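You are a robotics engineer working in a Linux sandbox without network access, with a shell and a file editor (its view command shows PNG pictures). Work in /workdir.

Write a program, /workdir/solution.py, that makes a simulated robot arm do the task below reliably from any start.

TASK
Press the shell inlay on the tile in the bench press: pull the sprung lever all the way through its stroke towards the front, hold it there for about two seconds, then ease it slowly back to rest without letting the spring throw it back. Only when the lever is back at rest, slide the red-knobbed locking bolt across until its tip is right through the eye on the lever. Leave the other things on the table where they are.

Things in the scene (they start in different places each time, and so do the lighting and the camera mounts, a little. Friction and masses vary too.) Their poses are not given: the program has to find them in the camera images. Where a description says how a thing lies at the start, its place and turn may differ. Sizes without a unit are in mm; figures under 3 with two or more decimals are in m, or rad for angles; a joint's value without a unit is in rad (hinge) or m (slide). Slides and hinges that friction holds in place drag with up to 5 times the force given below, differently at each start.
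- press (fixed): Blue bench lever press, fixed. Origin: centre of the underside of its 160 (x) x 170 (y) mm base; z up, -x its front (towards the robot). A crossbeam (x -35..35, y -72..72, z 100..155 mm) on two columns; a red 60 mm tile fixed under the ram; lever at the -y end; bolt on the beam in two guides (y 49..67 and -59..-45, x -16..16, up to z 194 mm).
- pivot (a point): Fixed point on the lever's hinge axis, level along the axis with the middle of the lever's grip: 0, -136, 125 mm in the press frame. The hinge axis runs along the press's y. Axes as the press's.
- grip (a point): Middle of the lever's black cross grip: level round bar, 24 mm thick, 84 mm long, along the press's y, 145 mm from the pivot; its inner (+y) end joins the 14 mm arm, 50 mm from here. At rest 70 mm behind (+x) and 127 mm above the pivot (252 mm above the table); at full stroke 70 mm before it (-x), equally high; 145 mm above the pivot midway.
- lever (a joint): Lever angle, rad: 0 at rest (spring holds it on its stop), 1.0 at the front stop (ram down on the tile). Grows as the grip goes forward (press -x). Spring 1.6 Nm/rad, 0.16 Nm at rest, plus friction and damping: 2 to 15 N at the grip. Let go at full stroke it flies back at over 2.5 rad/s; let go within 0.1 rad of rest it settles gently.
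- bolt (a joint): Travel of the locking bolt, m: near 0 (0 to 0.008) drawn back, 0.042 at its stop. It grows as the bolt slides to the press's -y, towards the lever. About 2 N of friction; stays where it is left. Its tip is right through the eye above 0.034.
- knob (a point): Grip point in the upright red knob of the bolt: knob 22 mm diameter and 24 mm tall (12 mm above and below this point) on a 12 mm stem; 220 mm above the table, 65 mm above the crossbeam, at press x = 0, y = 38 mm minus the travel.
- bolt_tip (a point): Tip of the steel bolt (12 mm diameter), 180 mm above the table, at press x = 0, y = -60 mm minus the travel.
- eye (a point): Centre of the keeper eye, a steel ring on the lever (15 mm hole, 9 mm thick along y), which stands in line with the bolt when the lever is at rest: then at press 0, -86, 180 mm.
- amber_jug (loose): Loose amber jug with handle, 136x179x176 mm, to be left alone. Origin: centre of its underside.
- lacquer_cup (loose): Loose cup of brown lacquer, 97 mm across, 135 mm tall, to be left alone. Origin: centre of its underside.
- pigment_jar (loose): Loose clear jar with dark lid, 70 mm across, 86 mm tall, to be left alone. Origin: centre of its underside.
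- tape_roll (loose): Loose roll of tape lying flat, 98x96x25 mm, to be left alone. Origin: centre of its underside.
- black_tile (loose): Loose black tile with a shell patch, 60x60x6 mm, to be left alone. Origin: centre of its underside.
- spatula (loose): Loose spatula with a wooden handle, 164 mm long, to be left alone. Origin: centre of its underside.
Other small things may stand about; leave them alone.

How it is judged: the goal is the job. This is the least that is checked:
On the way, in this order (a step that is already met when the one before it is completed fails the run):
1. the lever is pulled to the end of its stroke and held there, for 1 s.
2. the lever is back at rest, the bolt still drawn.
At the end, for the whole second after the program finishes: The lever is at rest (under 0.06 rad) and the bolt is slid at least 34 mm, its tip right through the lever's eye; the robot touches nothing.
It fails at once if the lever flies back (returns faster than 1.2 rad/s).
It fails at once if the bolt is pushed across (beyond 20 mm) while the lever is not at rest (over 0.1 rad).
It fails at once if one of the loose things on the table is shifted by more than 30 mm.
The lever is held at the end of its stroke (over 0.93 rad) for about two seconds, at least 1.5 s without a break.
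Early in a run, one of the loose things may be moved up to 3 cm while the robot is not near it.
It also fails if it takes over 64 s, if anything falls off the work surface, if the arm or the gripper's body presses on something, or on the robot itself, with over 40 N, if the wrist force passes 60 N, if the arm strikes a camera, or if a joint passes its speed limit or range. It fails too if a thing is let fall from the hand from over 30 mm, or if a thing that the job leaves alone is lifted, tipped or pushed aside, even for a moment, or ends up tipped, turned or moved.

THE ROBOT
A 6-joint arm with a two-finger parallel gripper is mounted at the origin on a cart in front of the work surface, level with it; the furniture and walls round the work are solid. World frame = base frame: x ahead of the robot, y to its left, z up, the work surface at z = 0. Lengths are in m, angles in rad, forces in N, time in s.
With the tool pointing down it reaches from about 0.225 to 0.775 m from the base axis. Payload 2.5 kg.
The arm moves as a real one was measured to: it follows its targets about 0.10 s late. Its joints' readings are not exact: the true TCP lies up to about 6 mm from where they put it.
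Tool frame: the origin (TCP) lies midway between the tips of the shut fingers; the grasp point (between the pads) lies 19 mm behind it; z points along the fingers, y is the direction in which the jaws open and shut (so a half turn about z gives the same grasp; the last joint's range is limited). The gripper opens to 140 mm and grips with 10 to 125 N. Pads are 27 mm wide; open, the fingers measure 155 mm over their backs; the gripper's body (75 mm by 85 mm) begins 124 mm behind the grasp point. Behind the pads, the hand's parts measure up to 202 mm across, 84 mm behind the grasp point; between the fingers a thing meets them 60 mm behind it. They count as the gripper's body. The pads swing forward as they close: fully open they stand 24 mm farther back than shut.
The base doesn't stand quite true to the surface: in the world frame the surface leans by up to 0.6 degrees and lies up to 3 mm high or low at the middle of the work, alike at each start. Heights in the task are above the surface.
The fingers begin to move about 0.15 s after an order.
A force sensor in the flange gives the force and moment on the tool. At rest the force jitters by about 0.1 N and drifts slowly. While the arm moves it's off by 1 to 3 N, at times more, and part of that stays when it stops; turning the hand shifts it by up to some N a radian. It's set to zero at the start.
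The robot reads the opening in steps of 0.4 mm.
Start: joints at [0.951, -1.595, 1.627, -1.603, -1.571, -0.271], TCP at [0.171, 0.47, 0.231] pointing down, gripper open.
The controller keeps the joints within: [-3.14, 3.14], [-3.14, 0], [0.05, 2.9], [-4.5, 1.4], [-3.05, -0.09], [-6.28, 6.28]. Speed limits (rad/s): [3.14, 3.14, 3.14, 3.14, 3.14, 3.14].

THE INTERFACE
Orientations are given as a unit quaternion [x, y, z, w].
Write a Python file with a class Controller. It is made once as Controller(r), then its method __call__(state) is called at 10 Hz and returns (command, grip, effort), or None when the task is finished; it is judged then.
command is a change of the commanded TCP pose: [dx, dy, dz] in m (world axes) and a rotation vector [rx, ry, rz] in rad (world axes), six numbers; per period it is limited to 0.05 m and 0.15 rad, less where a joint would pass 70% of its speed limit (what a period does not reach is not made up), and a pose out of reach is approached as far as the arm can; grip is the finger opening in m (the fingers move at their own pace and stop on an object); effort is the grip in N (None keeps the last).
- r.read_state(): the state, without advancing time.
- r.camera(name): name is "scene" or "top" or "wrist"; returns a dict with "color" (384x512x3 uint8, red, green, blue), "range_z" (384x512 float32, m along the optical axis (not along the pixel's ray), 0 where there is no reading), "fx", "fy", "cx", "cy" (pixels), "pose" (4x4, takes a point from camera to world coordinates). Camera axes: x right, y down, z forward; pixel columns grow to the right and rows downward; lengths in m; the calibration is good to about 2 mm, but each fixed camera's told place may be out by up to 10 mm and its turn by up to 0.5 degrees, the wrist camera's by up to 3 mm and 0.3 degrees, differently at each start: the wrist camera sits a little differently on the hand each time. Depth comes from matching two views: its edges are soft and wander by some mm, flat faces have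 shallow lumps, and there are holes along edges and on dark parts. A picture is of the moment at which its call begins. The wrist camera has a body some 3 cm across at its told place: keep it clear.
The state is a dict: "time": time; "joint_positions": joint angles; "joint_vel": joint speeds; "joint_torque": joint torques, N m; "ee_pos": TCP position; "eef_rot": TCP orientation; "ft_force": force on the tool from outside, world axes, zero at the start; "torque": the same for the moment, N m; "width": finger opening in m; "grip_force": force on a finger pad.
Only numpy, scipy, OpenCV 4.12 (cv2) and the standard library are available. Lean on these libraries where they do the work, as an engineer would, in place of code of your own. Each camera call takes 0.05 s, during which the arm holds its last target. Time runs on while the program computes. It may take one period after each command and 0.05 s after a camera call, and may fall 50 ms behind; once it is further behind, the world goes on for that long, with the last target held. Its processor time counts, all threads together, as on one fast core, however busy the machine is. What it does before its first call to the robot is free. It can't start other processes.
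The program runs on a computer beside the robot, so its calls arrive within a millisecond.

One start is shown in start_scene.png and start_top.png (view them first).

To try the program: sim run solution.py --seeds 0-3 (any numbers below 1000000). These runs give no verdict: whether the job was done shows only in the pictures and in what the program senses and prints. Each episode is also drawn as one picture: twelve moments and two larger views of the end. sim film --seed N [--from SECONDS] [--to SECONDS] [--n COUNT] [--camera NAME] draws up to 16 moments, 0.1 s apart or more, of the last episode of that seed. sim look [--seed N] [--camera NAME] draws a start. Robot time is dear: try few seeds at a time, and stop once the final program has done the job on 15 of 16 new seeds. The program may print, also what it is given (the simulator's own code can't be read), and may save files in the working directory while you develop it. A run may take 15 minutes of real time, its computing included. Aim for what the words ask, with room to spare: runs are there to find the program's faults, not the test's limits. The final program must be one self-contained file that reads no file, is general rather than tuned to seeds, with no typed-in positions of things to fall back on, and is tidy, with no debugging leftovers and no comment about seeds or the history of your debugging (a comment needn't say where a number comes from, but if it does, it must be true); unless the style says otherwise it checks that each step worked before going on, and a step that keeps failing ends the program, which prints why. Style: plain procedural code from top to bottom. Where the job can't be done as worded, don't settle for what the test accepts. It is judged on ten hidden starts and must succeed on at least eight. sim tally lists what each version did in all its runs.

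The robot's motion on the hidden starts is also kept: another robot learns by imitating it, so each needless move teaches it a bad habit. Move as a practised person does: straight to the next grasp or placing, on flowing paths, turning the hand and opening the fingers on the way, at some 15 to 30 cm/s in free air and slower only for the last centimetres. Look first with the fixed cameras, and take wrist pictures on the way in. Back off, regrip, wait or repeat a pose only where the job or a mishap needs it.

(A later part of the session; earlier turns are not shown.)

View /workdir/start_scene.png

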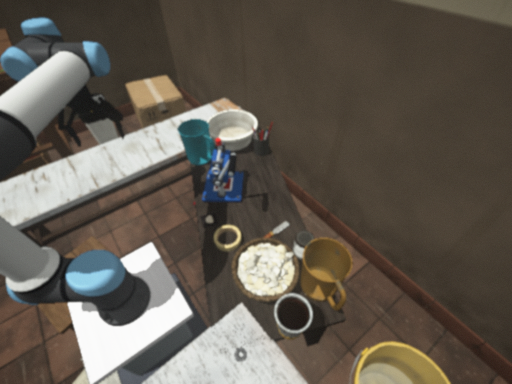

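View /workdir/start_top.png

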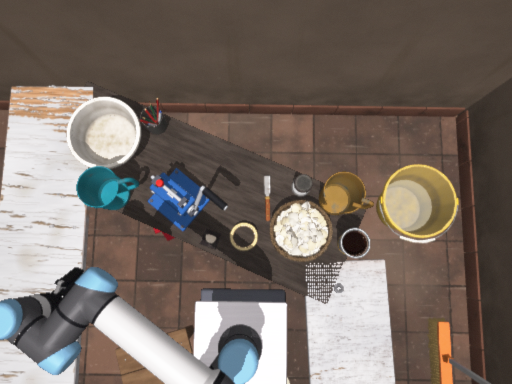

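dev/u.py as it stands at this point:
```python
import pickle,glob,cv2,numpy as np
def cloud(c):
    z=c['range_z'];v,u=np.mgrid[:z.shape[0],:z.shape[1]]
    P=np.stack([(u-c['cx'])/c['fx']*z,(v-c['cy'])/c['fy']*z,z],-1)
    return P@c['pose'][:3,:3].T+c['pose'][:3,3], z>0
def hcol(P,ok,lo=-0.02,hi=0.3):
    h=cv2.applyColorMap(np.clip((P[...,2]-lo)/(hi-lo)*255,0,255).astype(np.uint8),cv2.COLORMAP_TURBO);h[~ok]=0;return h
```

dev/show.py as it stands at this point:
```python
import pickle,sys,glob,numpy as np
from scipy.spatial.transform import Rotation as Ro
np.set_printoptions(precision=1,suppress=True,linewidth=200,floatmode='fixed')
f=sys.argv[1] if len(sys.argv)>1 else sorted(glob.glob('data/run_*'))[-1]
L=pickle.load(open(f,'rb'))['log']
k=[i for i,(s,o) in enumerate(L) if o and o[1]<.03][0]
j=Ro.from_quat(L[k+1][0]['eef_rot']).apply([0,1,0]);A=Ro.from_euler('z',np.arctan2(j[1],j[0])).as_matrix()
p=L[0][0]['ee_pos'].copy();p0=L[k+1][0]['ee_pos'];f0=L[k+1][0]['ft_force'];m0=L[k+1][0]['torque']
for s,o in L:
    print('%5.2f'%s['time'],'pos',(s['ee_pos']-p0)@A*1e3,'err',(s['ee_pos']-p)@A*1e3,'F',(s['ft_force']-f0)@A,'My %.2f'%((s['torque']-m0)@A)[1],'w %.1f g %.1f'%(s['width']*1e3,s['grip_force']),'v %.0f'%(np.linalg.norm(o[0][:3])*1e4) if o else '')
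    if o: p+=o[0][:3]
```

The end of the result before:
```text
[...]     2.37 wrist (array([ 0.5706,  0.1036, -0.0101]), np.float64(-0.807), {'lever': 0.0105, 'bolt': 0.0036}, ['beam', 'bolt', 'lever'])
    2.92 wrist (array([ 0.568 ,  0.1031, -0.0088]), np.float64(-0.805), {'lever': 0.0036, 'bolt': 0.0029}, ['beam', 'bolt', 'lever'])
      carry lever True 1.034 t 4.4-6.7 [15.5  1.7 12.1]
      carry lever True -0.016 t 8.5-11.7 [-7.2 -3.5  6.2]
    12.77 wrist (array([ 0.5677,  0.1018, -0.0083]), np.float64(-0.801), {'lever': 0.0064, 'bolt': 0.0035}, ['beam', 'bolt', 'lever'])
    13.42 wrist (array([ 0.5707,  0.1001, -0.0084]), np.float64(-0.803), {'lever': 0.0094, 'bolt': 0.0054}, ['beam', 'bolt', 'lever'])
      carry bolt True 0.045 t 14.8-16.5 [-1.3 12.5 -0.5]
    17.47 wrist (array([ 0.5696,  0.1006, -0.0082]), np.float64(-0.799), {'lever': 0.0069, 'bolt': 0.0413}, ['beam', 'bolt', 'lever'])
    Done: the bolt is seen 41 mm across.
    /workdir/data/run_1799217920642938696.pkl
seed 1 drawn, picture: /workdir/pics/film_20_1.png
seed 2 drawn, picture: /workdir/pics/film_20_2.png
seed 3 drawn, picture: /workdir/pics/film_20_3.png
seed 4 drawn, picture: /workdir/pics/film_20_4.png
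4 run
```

```bash
cd /workdir; sim film --seed 1 --from 2.3 --to 17.3 --n 16 --camera wrist; cat > dev/chk.py <<'E'
import pickle,sys,glob,numpy as np
for f in sorted(glob.glob('data/run_*'))[-int(sys.argv[1]):]:
    L=pickle.load(open(f,'rb'))['log']
    F=np.array([s['ft_force'] for s,_ in L]);w=np.array([s['width'] for s,_ in L]);t=np.array([s['time'] for s,_ in L]);P=np.array([s['ee_pos'] for s,_ in L])
    free=(w[1:]>.05)&(w[:-1]>.05)
    print(f[-10:],'max free dF %.1f'%np.linalg.norm(np.diff(F,axis=0),axis=1)[free].max(),'vmax %.3f'%(np.linalg.norm(np.diff(P,axis=0),axis=1)/np.diff(t)).max(),'dtmax %.2f'%np.diff(t)[1:].max(),'rmax %.3f'%np.hypot(P[:,0],P[:,1]).max(),'elbow min %.2f'%min(s['joint_positions'][2] for s,_ in L))
E
python3 dev/chk.py 4; python3 dev/show.py data/run_1799217917843276917.pkl | sed -n '30,66p;76,86p;104,175p'
```

View /workdir/pics/film_20_1.png

```text
picture: /workdir/pics/part_1_1.png
276917.pkl max free dF 2.2 vmax 0.297 dtmax 0.15 rmax 0.599 elbow min 1.33
388685.pkl max free dF 2.7 vmax 0.297 dtmax 0.15 rmax 0.633 elbow min 1.17
938696.pkl max free dF 2.1 vmax 0.292 dtmax 0.15 rmax 0.608 elbow min 1.32
914857.pkl max free dF 3.0 vmax 0.290 dtmax 0.15 rmax 0.660 elbow min 1.15
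 3.05 pos [-2.1  2.2 21.9] err [-1.3  1.1  8.2] F [ 0.5 -0.9 -0.5] My -0.01 w 60.1 g 0.0 v 74
 3.15 pos [-0.8  1.1 13.1] err [-0.7  0.6  6.7] F [ 0.5 -0.0  0.1] My -0.00 w 60.1 g 0.0 v 49
 3.25 pos [-0.2  0.4  6.1] err [-0.3  0.3  4.6] F [ 0.7  0.3 -0.9] My 0.00 w 60.1 g 0.0 v 18
 3.35 pos [-0.1  0.1  1.7] err [-0.1  0.1  1.9] F [-0.1 -0.9 -0.4] My 0.00 w 60.1 g 0.0 v 0
 3.45 pos [0.0 0.0 0.0] err [-0.1 -0.0  0.2] F [0.0 0.0 0.0] My 0.00 w 60.1 g 0.0 v 0
 3.55 pos [ 0.0  0.0 -0.2] err [-0.0 -0.0  0.0] F [ 0.4  0.2 -0.0] My 0.00 w 50.3 g 0.0 v 0
 3.65 pos [ 0.3 -0.0 -0.2] err [ 0.2 -0.0  0.1] F [15.0  0.2 10.0] My -4.43 w 25.3 g 5.8 v 8
 3.75 pos [ 0.9 -0.0  0.3] err [ 0.1 -0.0  0.5] F [3.8 0.1 2.6] My -1.19 w 23.4 g 12.4 v 1
 3.85 pos [ 1.3 -0.0  0.1] err [ 0.3 -0.0  0.4] F [2.8 0.3 1.9] My -0.92 w 23.4 g 12.4 v 14
 3.95 pos [1.1 0.0 0.3] err [ 1.4  0.0 -0.2] F [4.0 0.3 0.8] My -1.35 w 22.7 g 23.3 v 38
 4.05 pos [-0.3  0.1  1.1] err [ 3.3  0.1 -1.1] F [ 6.0  1.6 -1.8] My -2.25 w 22.7 g 23.1 v 60
 4.15 pos [-3.6  0.1  2.9] err [ 5.4  0.1 -1.8] F [ 8.6  1.8 -0.2] My -2.91 w 22.7 g 23.1 v 78
 4.25 pos [-8.9  0.2  5.8] err [ 7.4  0.2 -2.1] F [10.2  2.2  1.7] My -3.50 w 22.7 g 23.1 v 94
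 4.35 pos [-15.9   0.4   9.2] err [ 9.2  0.4 -1.9] F [11.8  3.8  5.2] My -4.05 w 22.7 g 23.0 v 106
 4.45 pos [-24.4   0.6  12.8] err [10.8  0.5 -1.4] F [13.3  4.3  9.0] My -4.64 w 22.7 g 23.0 v 115
 4.55 pos [-34.2   0.8  16.3] err [12.1  0.5 -0.7] F [15.4  5.8 13.2] My -5.08 w 22.7 g 23.0 v 121
 4.65 pos [-45.2   1.1  19.3] err [13.1  0.6  0.2] F [15.9  5.1 16.8] My -5.32 w 22.7 g 22.9 v 122
 4.75 pos [-57.1   1.3  21.3] err [13.3  0.6  1.0] F [14.3  5.6 14.6] My -4.92 w 22.7 g 22.5 v 121
 4.85 pos [-69.4   1.5  22.1] err [13.2  0.6  1.8] F [13.9  5.2 13.8] My -4.73 w 22.7 g 22.2 v 116
 4.95 pos [-81.4   1.7  22.0] err [12.7  0.6  2.7] F [12.8  3.9 12.8] My -4.60 w 22.7 g 22.0 v 109
 5.05 pos [-92.9   1.8  20.8] err [11.9  0.6  3.5] F [11.8  4.3 12.8] My -4.48 w 22.7 g 21.8 v 99
 5.15 pos [-103.5    1.9   18.9] err [10.9  0.6  3.9] F [12.5  4.3 13.1] My -4.41 w 22.7 g 21.7 v 85
 5.25 pos [-112.9    2.0   16.4] err [9.6 0.6 4.1] F [11.8  4.5 11.6] My -4.34 w 22.7 g 21.6 v 68
 5.35 pos [-120.8    2.1   13.8] err [8.1 0.5 4.0] F [12.0  2.9 12.4] My -4.29 w 22.7 g 21.5 v 48
 5.45 pos [-127.0    2.2   11.4] err [6.4 0.5 3.5] F [11.8  3.1 12.0] My -4.21 w 22.7 g 21.4 v 25
 5.55 pos [-131.2    2.2    9.6] err [4.5 0.5 2.7] F [11.8  3.3 12.0] My -4.14 w 22.7 g 21.4 v 13
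 5.65 pos [-133.5    2.3    8.6] err [3.3 0.4 2.2] F [11.2  3.0 11.3] My -4.11 w 22.7 g 21.3 v 13
 5.75 pos [-134.9    2.3    8.0] err [3.1 0.4 2.1] F [11.4  3.0 11.8] My -4.10 w 22.7 g 21.3 v 13
 5.85 pos [-136.0    2.3    7.5] err [3.1 0.4 2.1] F [11.3  2.2 12.0] My -4.10 w 22.7 g 21.3 v 13
 5.95 pos [-137.2    2.4    7.0] err [3.1 0.4 2.1] F [10.9  2.3 11.8] My -4.09 w 22.7 g 21.2 v 13
 6.05 pos [-137.9    2.4    6.7] err [3.6 0.4 2.3] F [15.9  2.2 13.6] My -5.56 w 22.7 g 21.3 v 0
 6.15 pos [-138.4    2.4    6.5] err [3.1 0.4 2.1] F [18.3  2.5 13.5] My -6.40 w 22.7 g 21.4 v 0
 6.25 pos [-138.4    2.4    6.5] err [3.1 0.4 2.1] F [18.5  2.5 13.7] My -6.49 w 22.7 g 21.4 v 0
 6.35 pos [-138.4    2.4    6.5] err [3.1 0.4 2.1] F [18.6  2.3 13.5] My -6.49 w 22.7 g 21.4 v 0
 6.45 pos [-138.4    2.4    6.5] err [3.1 0.4 2.1] F [18.5  2.4 13.7] My -6.50 w 22.7 g 21.4 v 0
 6.55 pos [-138.4    2.4    6.5] err [3.1 0.4 2.1] F [18.6  2.5 13.7] My -6.50 w 22.7 g 21.4 v 0
 6.65 pos [-138.4    2.4    6.5] err [3.1 0.4 2.1] F [18.4  2.5 13.7] My -6.48 w 22.7 g 21.4 v 0
 7.65 pos [-138.4    2.4    6.5] err [3.1 0.4 2.1] F [18.5  2.5 13.7] My -6.48 w 22.7 g 21.4 v 0
 7.75 pos [-138.4    2.4    6.5] err [3.1 0.4 2.1] F [18.5  2.3 13.9] My -6.49 w 22.7 g 21.4 v 0
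 7.85 pos [-138.4    2.4    6.5] err [3.1 0.4 2.1] F [18.4  2.5 13.8] My -6.50 w 22.7 g 21.4 v 5
 7.95 pos [-138.4    2.4    6.5] err [2.7 0.4 1.8] F [17.9  2.3 12.7] My -6.24 w 22.7 g 21.3 v 15
 8.05 pos [-138.1    2.3    6.7] err [1.7 0.3 1.3] F [15.6  2.3 10.9] My -5.56 w 22.7 g 21.2 v 23
 8.15 pos [-137.4    2.3    7.1] err [0.4 0.3 0.5] F [11.0  1.9  8.4] My -3.81 w 22.7 g 20.9 v 31
 8.25 pos [-135.9    2.3    7.8] err [-0.9  0.3 -0.2] F [7.0 1.5 7.0] My -2.47 w 22.7 g 20.8 v 39
 8.35 pos [-133.6    2.3    9.0] err [-2.1  0.2 -0.8] F [5.7 1.4 3.6] My -1.66 w 22.7 g 20.5 v 46
 8.45 pos [-130.1    2.2   10.5] err [-2.8  0.2 -1.2] F [ 7.7  2.1 -1.4] My -2.11 w 22.7 g 20.3 v 51
 8.55 pos [-126.0    2.2   12.1] err [-3.4  0.1 -1.5] F [ 8.1  2.1 -4.9] My -2.37 w 22.7 g 20.1 v 56
 8.65 pos [-121.3    2.1   13.6] err [-4.1  0.0 -1.7] F [ 8.2  1.4 -7.7] My -2.36 w 22.7 g 20.0 v 61
10.45 pos [-8.9  0.2  7.9] err [-3.3 -0.3  1.1] F [-2.5 -3.1  0.7] My 1.34 w 22.7 g 22.0 v 26
10.55 pos [-5.7  0.1  6.6] err [-2.4 -0.3  1.0] F [-1.6 -3.6  2.2] My 1.08 w 22.7 g 22.1 v 18
10.65 pos [-3.5  0.0  5.5] err [-1.8 -0.3  0.7] F [-1.7 -3.0  1.2] My 1.11 w 22.7 g 22.0 v 13
10.75 pos [-2.0 -0.0  4.6] err [-1.4 -0.3  0.4] F [-2.0 -2.6  0.8] My 1.22 w 22.7 g 22.1 v 13
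10.85 pos [-0.8 -0.0  3.9] err [-1.4 -0.3  0.3] F [-2.8 -2.3  0.7] My 1.36 w 22.7 g 22.1 v 13
10.95 pos [ 0.3 -0.1  3.3] err [-1.4 -0.3  0.4] F [-2.1 -2.3  0.7] My 1.33 w 22.7 g 22.1 v 13
11.05 pos [ 1.5 -0.1  2.7] err [-1.4 -0.3  0.4] F [-3.0 -2.5  1.9] My 1.37 w 22.7 g 22.2 v 13
11.15 pos [ 2.6 -0.1  2.2] err [-1.4 -0.3  0.5] F [-4.9 -3.5  5.2] My 2.23 w 22.7 g 22.5 v 0
11.25 pos [ 3.1 -0.1  2.0] err [-0.9 -0.3  0.3] F [-9.0 -4.0  9.6] My 3.52 w 22.7 g 22.8 v 0
11.35 pos [3.8 0.1 1.9] err [-0.2 -0.1  0.3] F [ 0.5  0.2 -0.3] My -0.07 w 32.9 g 0.0 v 26
11.45 pos [3.8 0.3 2.3] err [ 0.2 -0.4 -1.9] F [ 0.3 -0.5 -0.6] My -0.00 w 57.5 g 0.0 v 70
11.55 pos [3.1 1.0 5.4] err [ 1.1 -1.4 -5.3] F [ 0.4 -0.6 -0.7] My -0.01 w 60.1 g 0.0 v 102
11.65 pos [ 1.6  3.0 12.1] err [ 2.0 -2.8 -8.0] F [ 0.6 -1.2 -1.2] My -0.00 w 60.1 g 0.0 v 124
11.75 pos [-1.0  6.6 21.4] err [ 3.0 -4.5 -9.3] F [ 0.7 -0.8 -0.9] My -0.00 w 60.1 g 0.0 v 140
11.85 pos [-4.6 12.3 31.9] err [ 4.1 -6.5 -9.5] F [ 0.1 -1.0  0.1] My -0.01 w 60.1 g 0.0 v 152
11.95 pos [-9.3 20.4 42.2] err [ 5.2 -8.9 -8.5] F [ 1.2 -1.0 -0.1] My -0.02 w 60.1 g 0.0 v 167
12.05 pos [-15.3  31.3  51.1] err [  6.3 -11.6  -6.2] F [ 1.4 -0.9 -0.3] My -0.02 w 60.1 g 0.0 v 192
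12.15 pos [-22.4  45.4  57.0] err [  7.5 -14.6  -2.7] F [ 0.8 -0.9 -0.5] My -0.02 w 60.1 g 0.0 v 213
12.30 pos [-31.5  64.3  59.4] err [  7.0 -15.2   1.1] F [ 1.7 -1.8  0.4] My -0.09 w 60.1 g 0.0 v 214
12.40 pos [-39.1  81.8  57.6] err [  7.3 -17.2   3.3] F [ 1.0 -1.3  0.9] My 0.01 w 60.1 g 0.0 v 206
12.50 pos [-46.7 100.9  53.4] err [  6.4 -16.6   5.2] F [-0.3 -0.7  1.2] My 0.03 w 60.1 g 0.0 v 189
12.60 pos [-53.3 119.0  47.3] err [  5.4 -14.8   6.6] F [ 0.1 -0.1  0.5] My 0.03 w 60.1 g 0.0 v 161
12.70 pos [-58.8 134.8  39.7] err [  4.2 -12.1   7.5] F [-0.0 -0.6  1.4] My 0.02 w 60.1 g 0.0 v 127
12.80 pos [-63.0 147.2  31.1] err [ 2.8 -8.3  7.9] F [ 0.6 -0.2  0.1] My 0.02 w 60.1 g 0.0 v 106
12.95 pos [-66.1 156.5  21.4] err [ 1.4 -4.2  7.1] F [ 0.7 -0.4  1.4] My -0.01 w 60.1 g 0.0 v 98
13.05 pos [-67.5 161.1  13.2] err [ 1.1 -3.6  8.0] F [-0.2 -0.1  0.4] My 0.01 w 60.1 g 0.0 v 90
13.15 pos [-68.5 164.8   4.4] err [ 0.6 -2.6  7.7] F [-0.1  0.1  0.6] My 0.01 w 60.1 g 0.0 v 80
13.25 pos [-69.0 167.4  -4.0] err [ 0.2 -1.8  7.0] F [0.9 0.8 0.3] My -0.01 w 60.1 g 0.0 v 67
13.35 pos [-69.2 169.2 -11.6] err [-0.1 -1.1  6.0] F [ 0.8 -0.2 -0.1] My 0.02 w 60.1 g 0.0 v 52
13.45 pos [-69.1 170.2 -18.1] err [-0.3 -0.6  4.8] F [ 0.3 -0.8  0.2] My 0.01 w 60.1 g 0.0 v 34
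13.55 pos [-68.8 170.7 -23.0] err [-0.3 -0.2  3.2] F [ 0.4  0.0 -0.1] My 0.01 w 60.1 g 0.0 v 12
13.65 pos [-68.6 170.9 -26.0] err [-0.2 -0.1  1.3] F [ 0.7 -0.1 -0.5] My 0.01 w 60.1 g 0.0 v 0
13.75 pos [-68.5 170.9 -27.2] err [-0.1 -0.1  0.1] F [ 0.4 -0.1 -0.1] My 0.01 w 60.1 g 0.0 v 0
13.85 pos [-68.5 171.0 -27.4] err [-0.0 -0.0 -0.0] F [ 0.3  0.0 -0.5] My 0.00 w 50.3 g 0.0 v 0
13.95 pos [-67.4 171.0 -27.0] err [ 1.0 -0.0  0.3] F [20.4  1.2 -5.4] My -6.49 w 27.2 g 10.1 v 8
14.05 pos [-65.8 170.9 -27.0] err [ 1.8 -0.1  0.4] F [20.1  3.1 -4.8] My -6.32 w 24.2 g 9.9 v 8
14.15 pos [-65.1 170.9 -26.9] err [ 1.7 -0.1  0.4] F [20.1  3.0 -4.3] My -6.31 w 22.7 g 9.8 v 8
14.25 pos [-64.4 170.9 -26.9] err [ 1.7 -0.1  0.5] F [17.3  2.5 -2.7] My -5.48 w 21.5 g 9.8 v 8
14.35 pos [-64.1 170.9 -26.9] err [ 1.1 -0.1  0.4] F [12.2  1.2 -0.7] My -3.85 w 21.5 g 9.7 v 6
14.45 pos [-63.9 170.9 -26.9] err [ 0.7 -0.1  0.4] F [7.3 0.1 1.1] My -2.39 w 21.5 g 9.7 v 8
14.55 pos [-63.8 170.9 -26.8] err [0.6 0.6 0.5] F [5.0 1.5 2.8] My -1.39 w 20.4 g 25.8 v 22
14.65 pos [-63.7 170.3 -26.8] err [0.4 2.2 0.5] F [4.2 3.9 2.8] My -1.02 w 20.4 g 25.7 v 32
14.75 pos [-63.7 168.1 -26.8] err [0.3 3.2 0.4] F [3.3 4.2 2.7] My -0.60 w 20.4 g 25.7 v 40
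14.85 pos [-63.7 164.9 -26.8] err [0.1 4.1 0.4] F [1.6 4.7 3.6] My -0.17 w 20.4 g 25.7 v 46
14.95 pos [-63.8 160.9 -26.8] err [-0.0  4.6  0.3] F [0.4 4.2 2.4] My 0.23 w 20.4 g 25.6 v 48
15.05 pos [-63.9 156.4 -26.8] err [-0.1  4.9  0.3] F [-0.9  4.8  2.8] My 0.58 w 20.4 g 25.6 v 47
15.15 pos [-64.0 151.7 -26.7] err [-0.3  4.9  0.3] F [-1.8  4.0  3.0] My 0.96 w 20.4 g 25.6 v 44
15.25 pos [-64.0 147.0 -26.7] err [-0.4  4.7  0.3] F [-2.8  4.7  2.8] My 1.32 w 20.4 g 25.6 v 38
15.35 pos [-64.1 142.7 -26.6] err [-0.5  4.2  0.2] F [-3.0  4.4  3.6] My 1.54 w 20.4 g 25.6 v 29
15.45 pos [-64.2 139.1 -26.6] err [-0.5  3.5  0.2] F [-3.7  4.2  3.8] My 1.64 w 20.4 g 25.6 v 17
15.55 pos [-64.2 136.4 -26.5] err [-0.4  2.4  0.2] F [-3.7  4.3  2.6] My 1.54 w 20.4 g 25.5 v 10
15.65 pos [-64.3 134.7 -26.5] err [-0.4  1.7  0.1] F [-3.1  4.2  1.7] My 1.35 w 20.4 g 25.5 v 10
15.75 pos [-64.3 133.5 -26.5] err [-0.4  1.5  0.2] F [-2.9  4.6  1.5] My 1.21 w 20.4 g 25.4 v 10
15.85 pos [-64.4 132.5 -26.4] err [-0.3  1.5  0.2] F [-2.4  4.4  1.9] My 1.14 w 20.4 g 25.4 v 10
15.95 pos [-64.4 131.5 -26.4] err [-0.4  1.5  0.2] F [-2.3  4.2  1.9] My 1.10 w 20.4 g 25.4 v 10
16.05 pos [-64.4 131.1 -26.4] err [-0.4  2.2  0.2] F [-0.8 11.9 -0.7] My 0.56 w 20.4 g 25.3 v 0
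16.15 pos [-64.5 131.0 -26.4] err [-0.4  2.0  0.2] F [ 0.5 15.9 -1.9] My 0.24 w 20.4 g 25.1 v 0
16.25 pos [-64.3 129.6 -26.6] err [-0.2  0.6  0.0] F [-0.1 -0.2 -1.0] My 0.04 w 30.6 g 0.0 v 33
16.35 pos [-64.2 129.0 -25.8] err [-0.1 -0.0 -2.6] F [ 0.1 -0.2 -0.9] My 0.00 w 55.6 g 0.0 v 86
16.45 pos [-64.2 128.9 -21.7] err [-0.1 -0.1 -7.0] F [ 0.5  0.2 -1.6] My 0.00 w 60.1 g 0.0 v 117
16.55 pos [-64.1 129.0 -13.0] err [ -0.1  -0.0 -10.0] F [ 0.1 -0.4 -1.7] My 0.01 w 60.1 g 0.0 v 128
16.65 pos [-64.1 129.0  -1.4] err [  0.0   0.0 -11.2] F [ 0.4 -0.4 -0.9] My 0.00 w 60.1 g 0.0 v 117
16.75 pos [-64.0 129.0  10.9] err [  0.1   0.0 -10.6] F [-0.2 -0.0 -0.4] My 0.02 w 60.1 g 0.0 v 86
16.85 pos [-63.9 129.0  22.1] err [ 0.1  0.1 -8.0] F [ 0.7  0.1 -1.0] My 0.02 w 60.1 g 0.0 v 33
16.95 pos [-63.9 129.1  29.8] err [ 0.1  0.1 -3.6] F [ 0.1 -0.5  0.3] My 0.02 w 60.1 g 0.0
```

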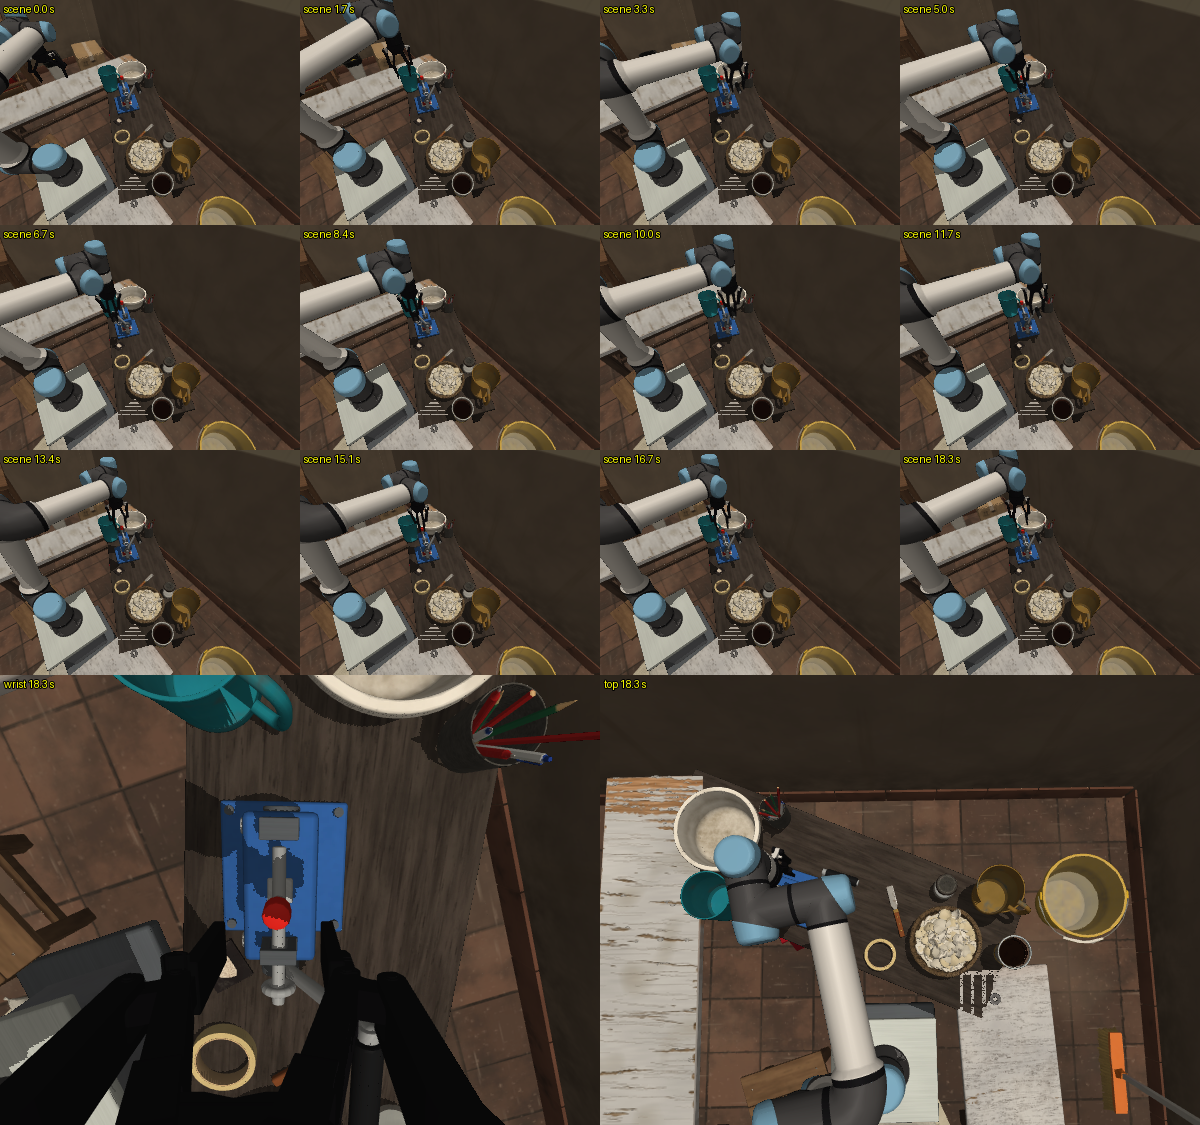

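View /workdir/pics/part_1_1.png

```bash
cd /workdir; cat > dev/he.py <<'E'
from u import *
from scipy.spatial.transform import Rotation as Ro
np.set_printoptions(precision=1,suppress=True,linewidth=200,floatmode='fixed')
ims=[]
for f in sorted(glob.glob('data/run_*')):
    d=pickle.load(open(f,'rb'));L=d['log']
    # told mount from the last (still) picture
    st=L[-1][0];Rt=Ro.from_quat(st['eef_rot']).as_matrix();T=np.eye(4);T[:3,:3]=Rt;T[:3,3]=st['ee_pos']
    M=np.linalg.inv(T)@d['pics'][-1][2]['pose']
    out=[]
    for n,t,c in d['pics'][1:]:
        c=dict(c,pose=M);P,ok=cloud(c);Q=P[ok&(P[...,2]>-.035)&(P[...,2]<.0)&(np.abs(P[...,1])<.06)&(np.abs(P[...,0])<.025)]
        a,b=Q[Q[:,1]>0],Q[Q[:,1]<0]
        out.append((np.median(a[:,1])+np.median(b[:,1]))/2*1e3)
    im=np.full((300,700,3),255,np.uint8);Q=P[ok&(P[...,2]>-.05)&(P[...,2]<.008)&(np.abs(P[...,1])<.069)]
    for q in Q: cv2.circle(im,(int(350+q[1]*5000),int(260+q[2]*5000)),1,(0,0,0),-1)
    cv2.line(im,(350,0),(350,300),(0,0,255));ims.append(im)
    # felt offsets
    ks=[i for i in range(1,len(L)-1) if L[i][1][1]==0 and L[i-1][1][1]>0]
    y=Rt[:,1];res=[]
    k=ks[1];e=[i for i in range(k,len(L)) if L[i][1] and L[i][1][2]>10][0]+1
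    knob=((L[e][0]['ee_pos']-L[k+1][0]['ee_pos'])@y)*1e3
    k=ks[0];e=[i for i in range(k,len(L)) if L[i][1] and L[i][1][1]>0][0]
    lev=((L[e-1][0]['ee_pos']-L[k+1][0]['ee_pos'])@y)*1e3
    print(f[-10:],'mount',M[:3,3]*1e3,'finger mid',np.array(out),'lever felt %.1f knob felt %.1f'%(lev,knob))
cv2.imwrite('pics/a.png',np.vstack(ims[:4]))
E
python3 dev/he.py
```

View /workdir/pics/a.png

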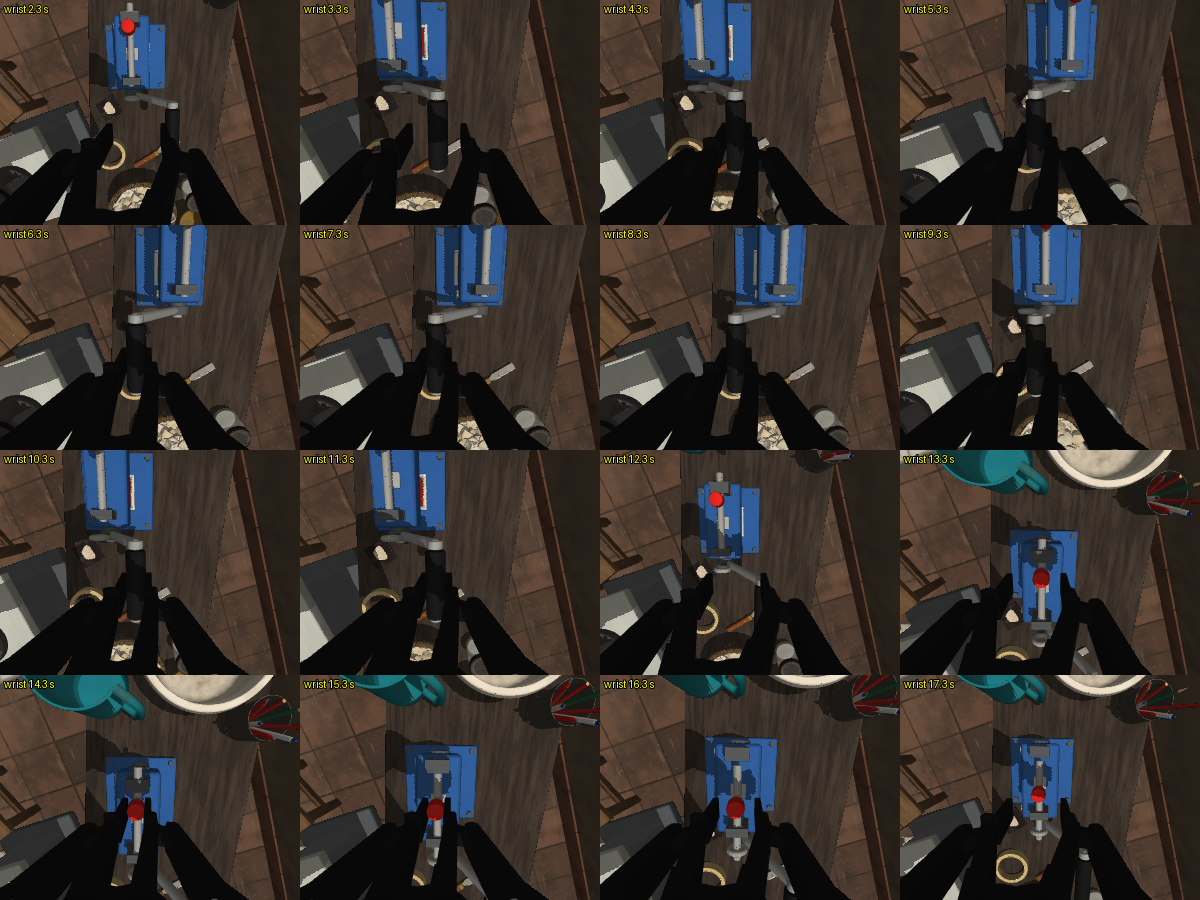

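```text
678745.pkl mount [  78.9   14.8 -224.1] finger mid [1.4 1.9 0.9 1.1 1.4] lever felt -0.0 knob felt 1.9
276917.pkl mount [  78.9   14.8 -226.2] finger mid [-1.3 -0.5 -1.5 -1.3 -1.1 -1.2] lever felt 1.5 knob felt 4.7
388685.pkl mount [  78.9   14.8 -226.2] finger mid [0.7 0.9 0.5 0.5 0.3 1.0] lever felt -0.3 knob felt 2.0
938696.pkl mount [  79.0   14.8 -226.2] finger mid [1.0 1.1 0.3 0.9 1.3 1.1] lever felt -0.2 knob felt 1.7
914857.pkl mount [  78.9   14.8 -226.2] finger mid [1.0 1.7 1.1 1.4 1.4 1.4] lever felt -1.4 knob felt 0.2
```

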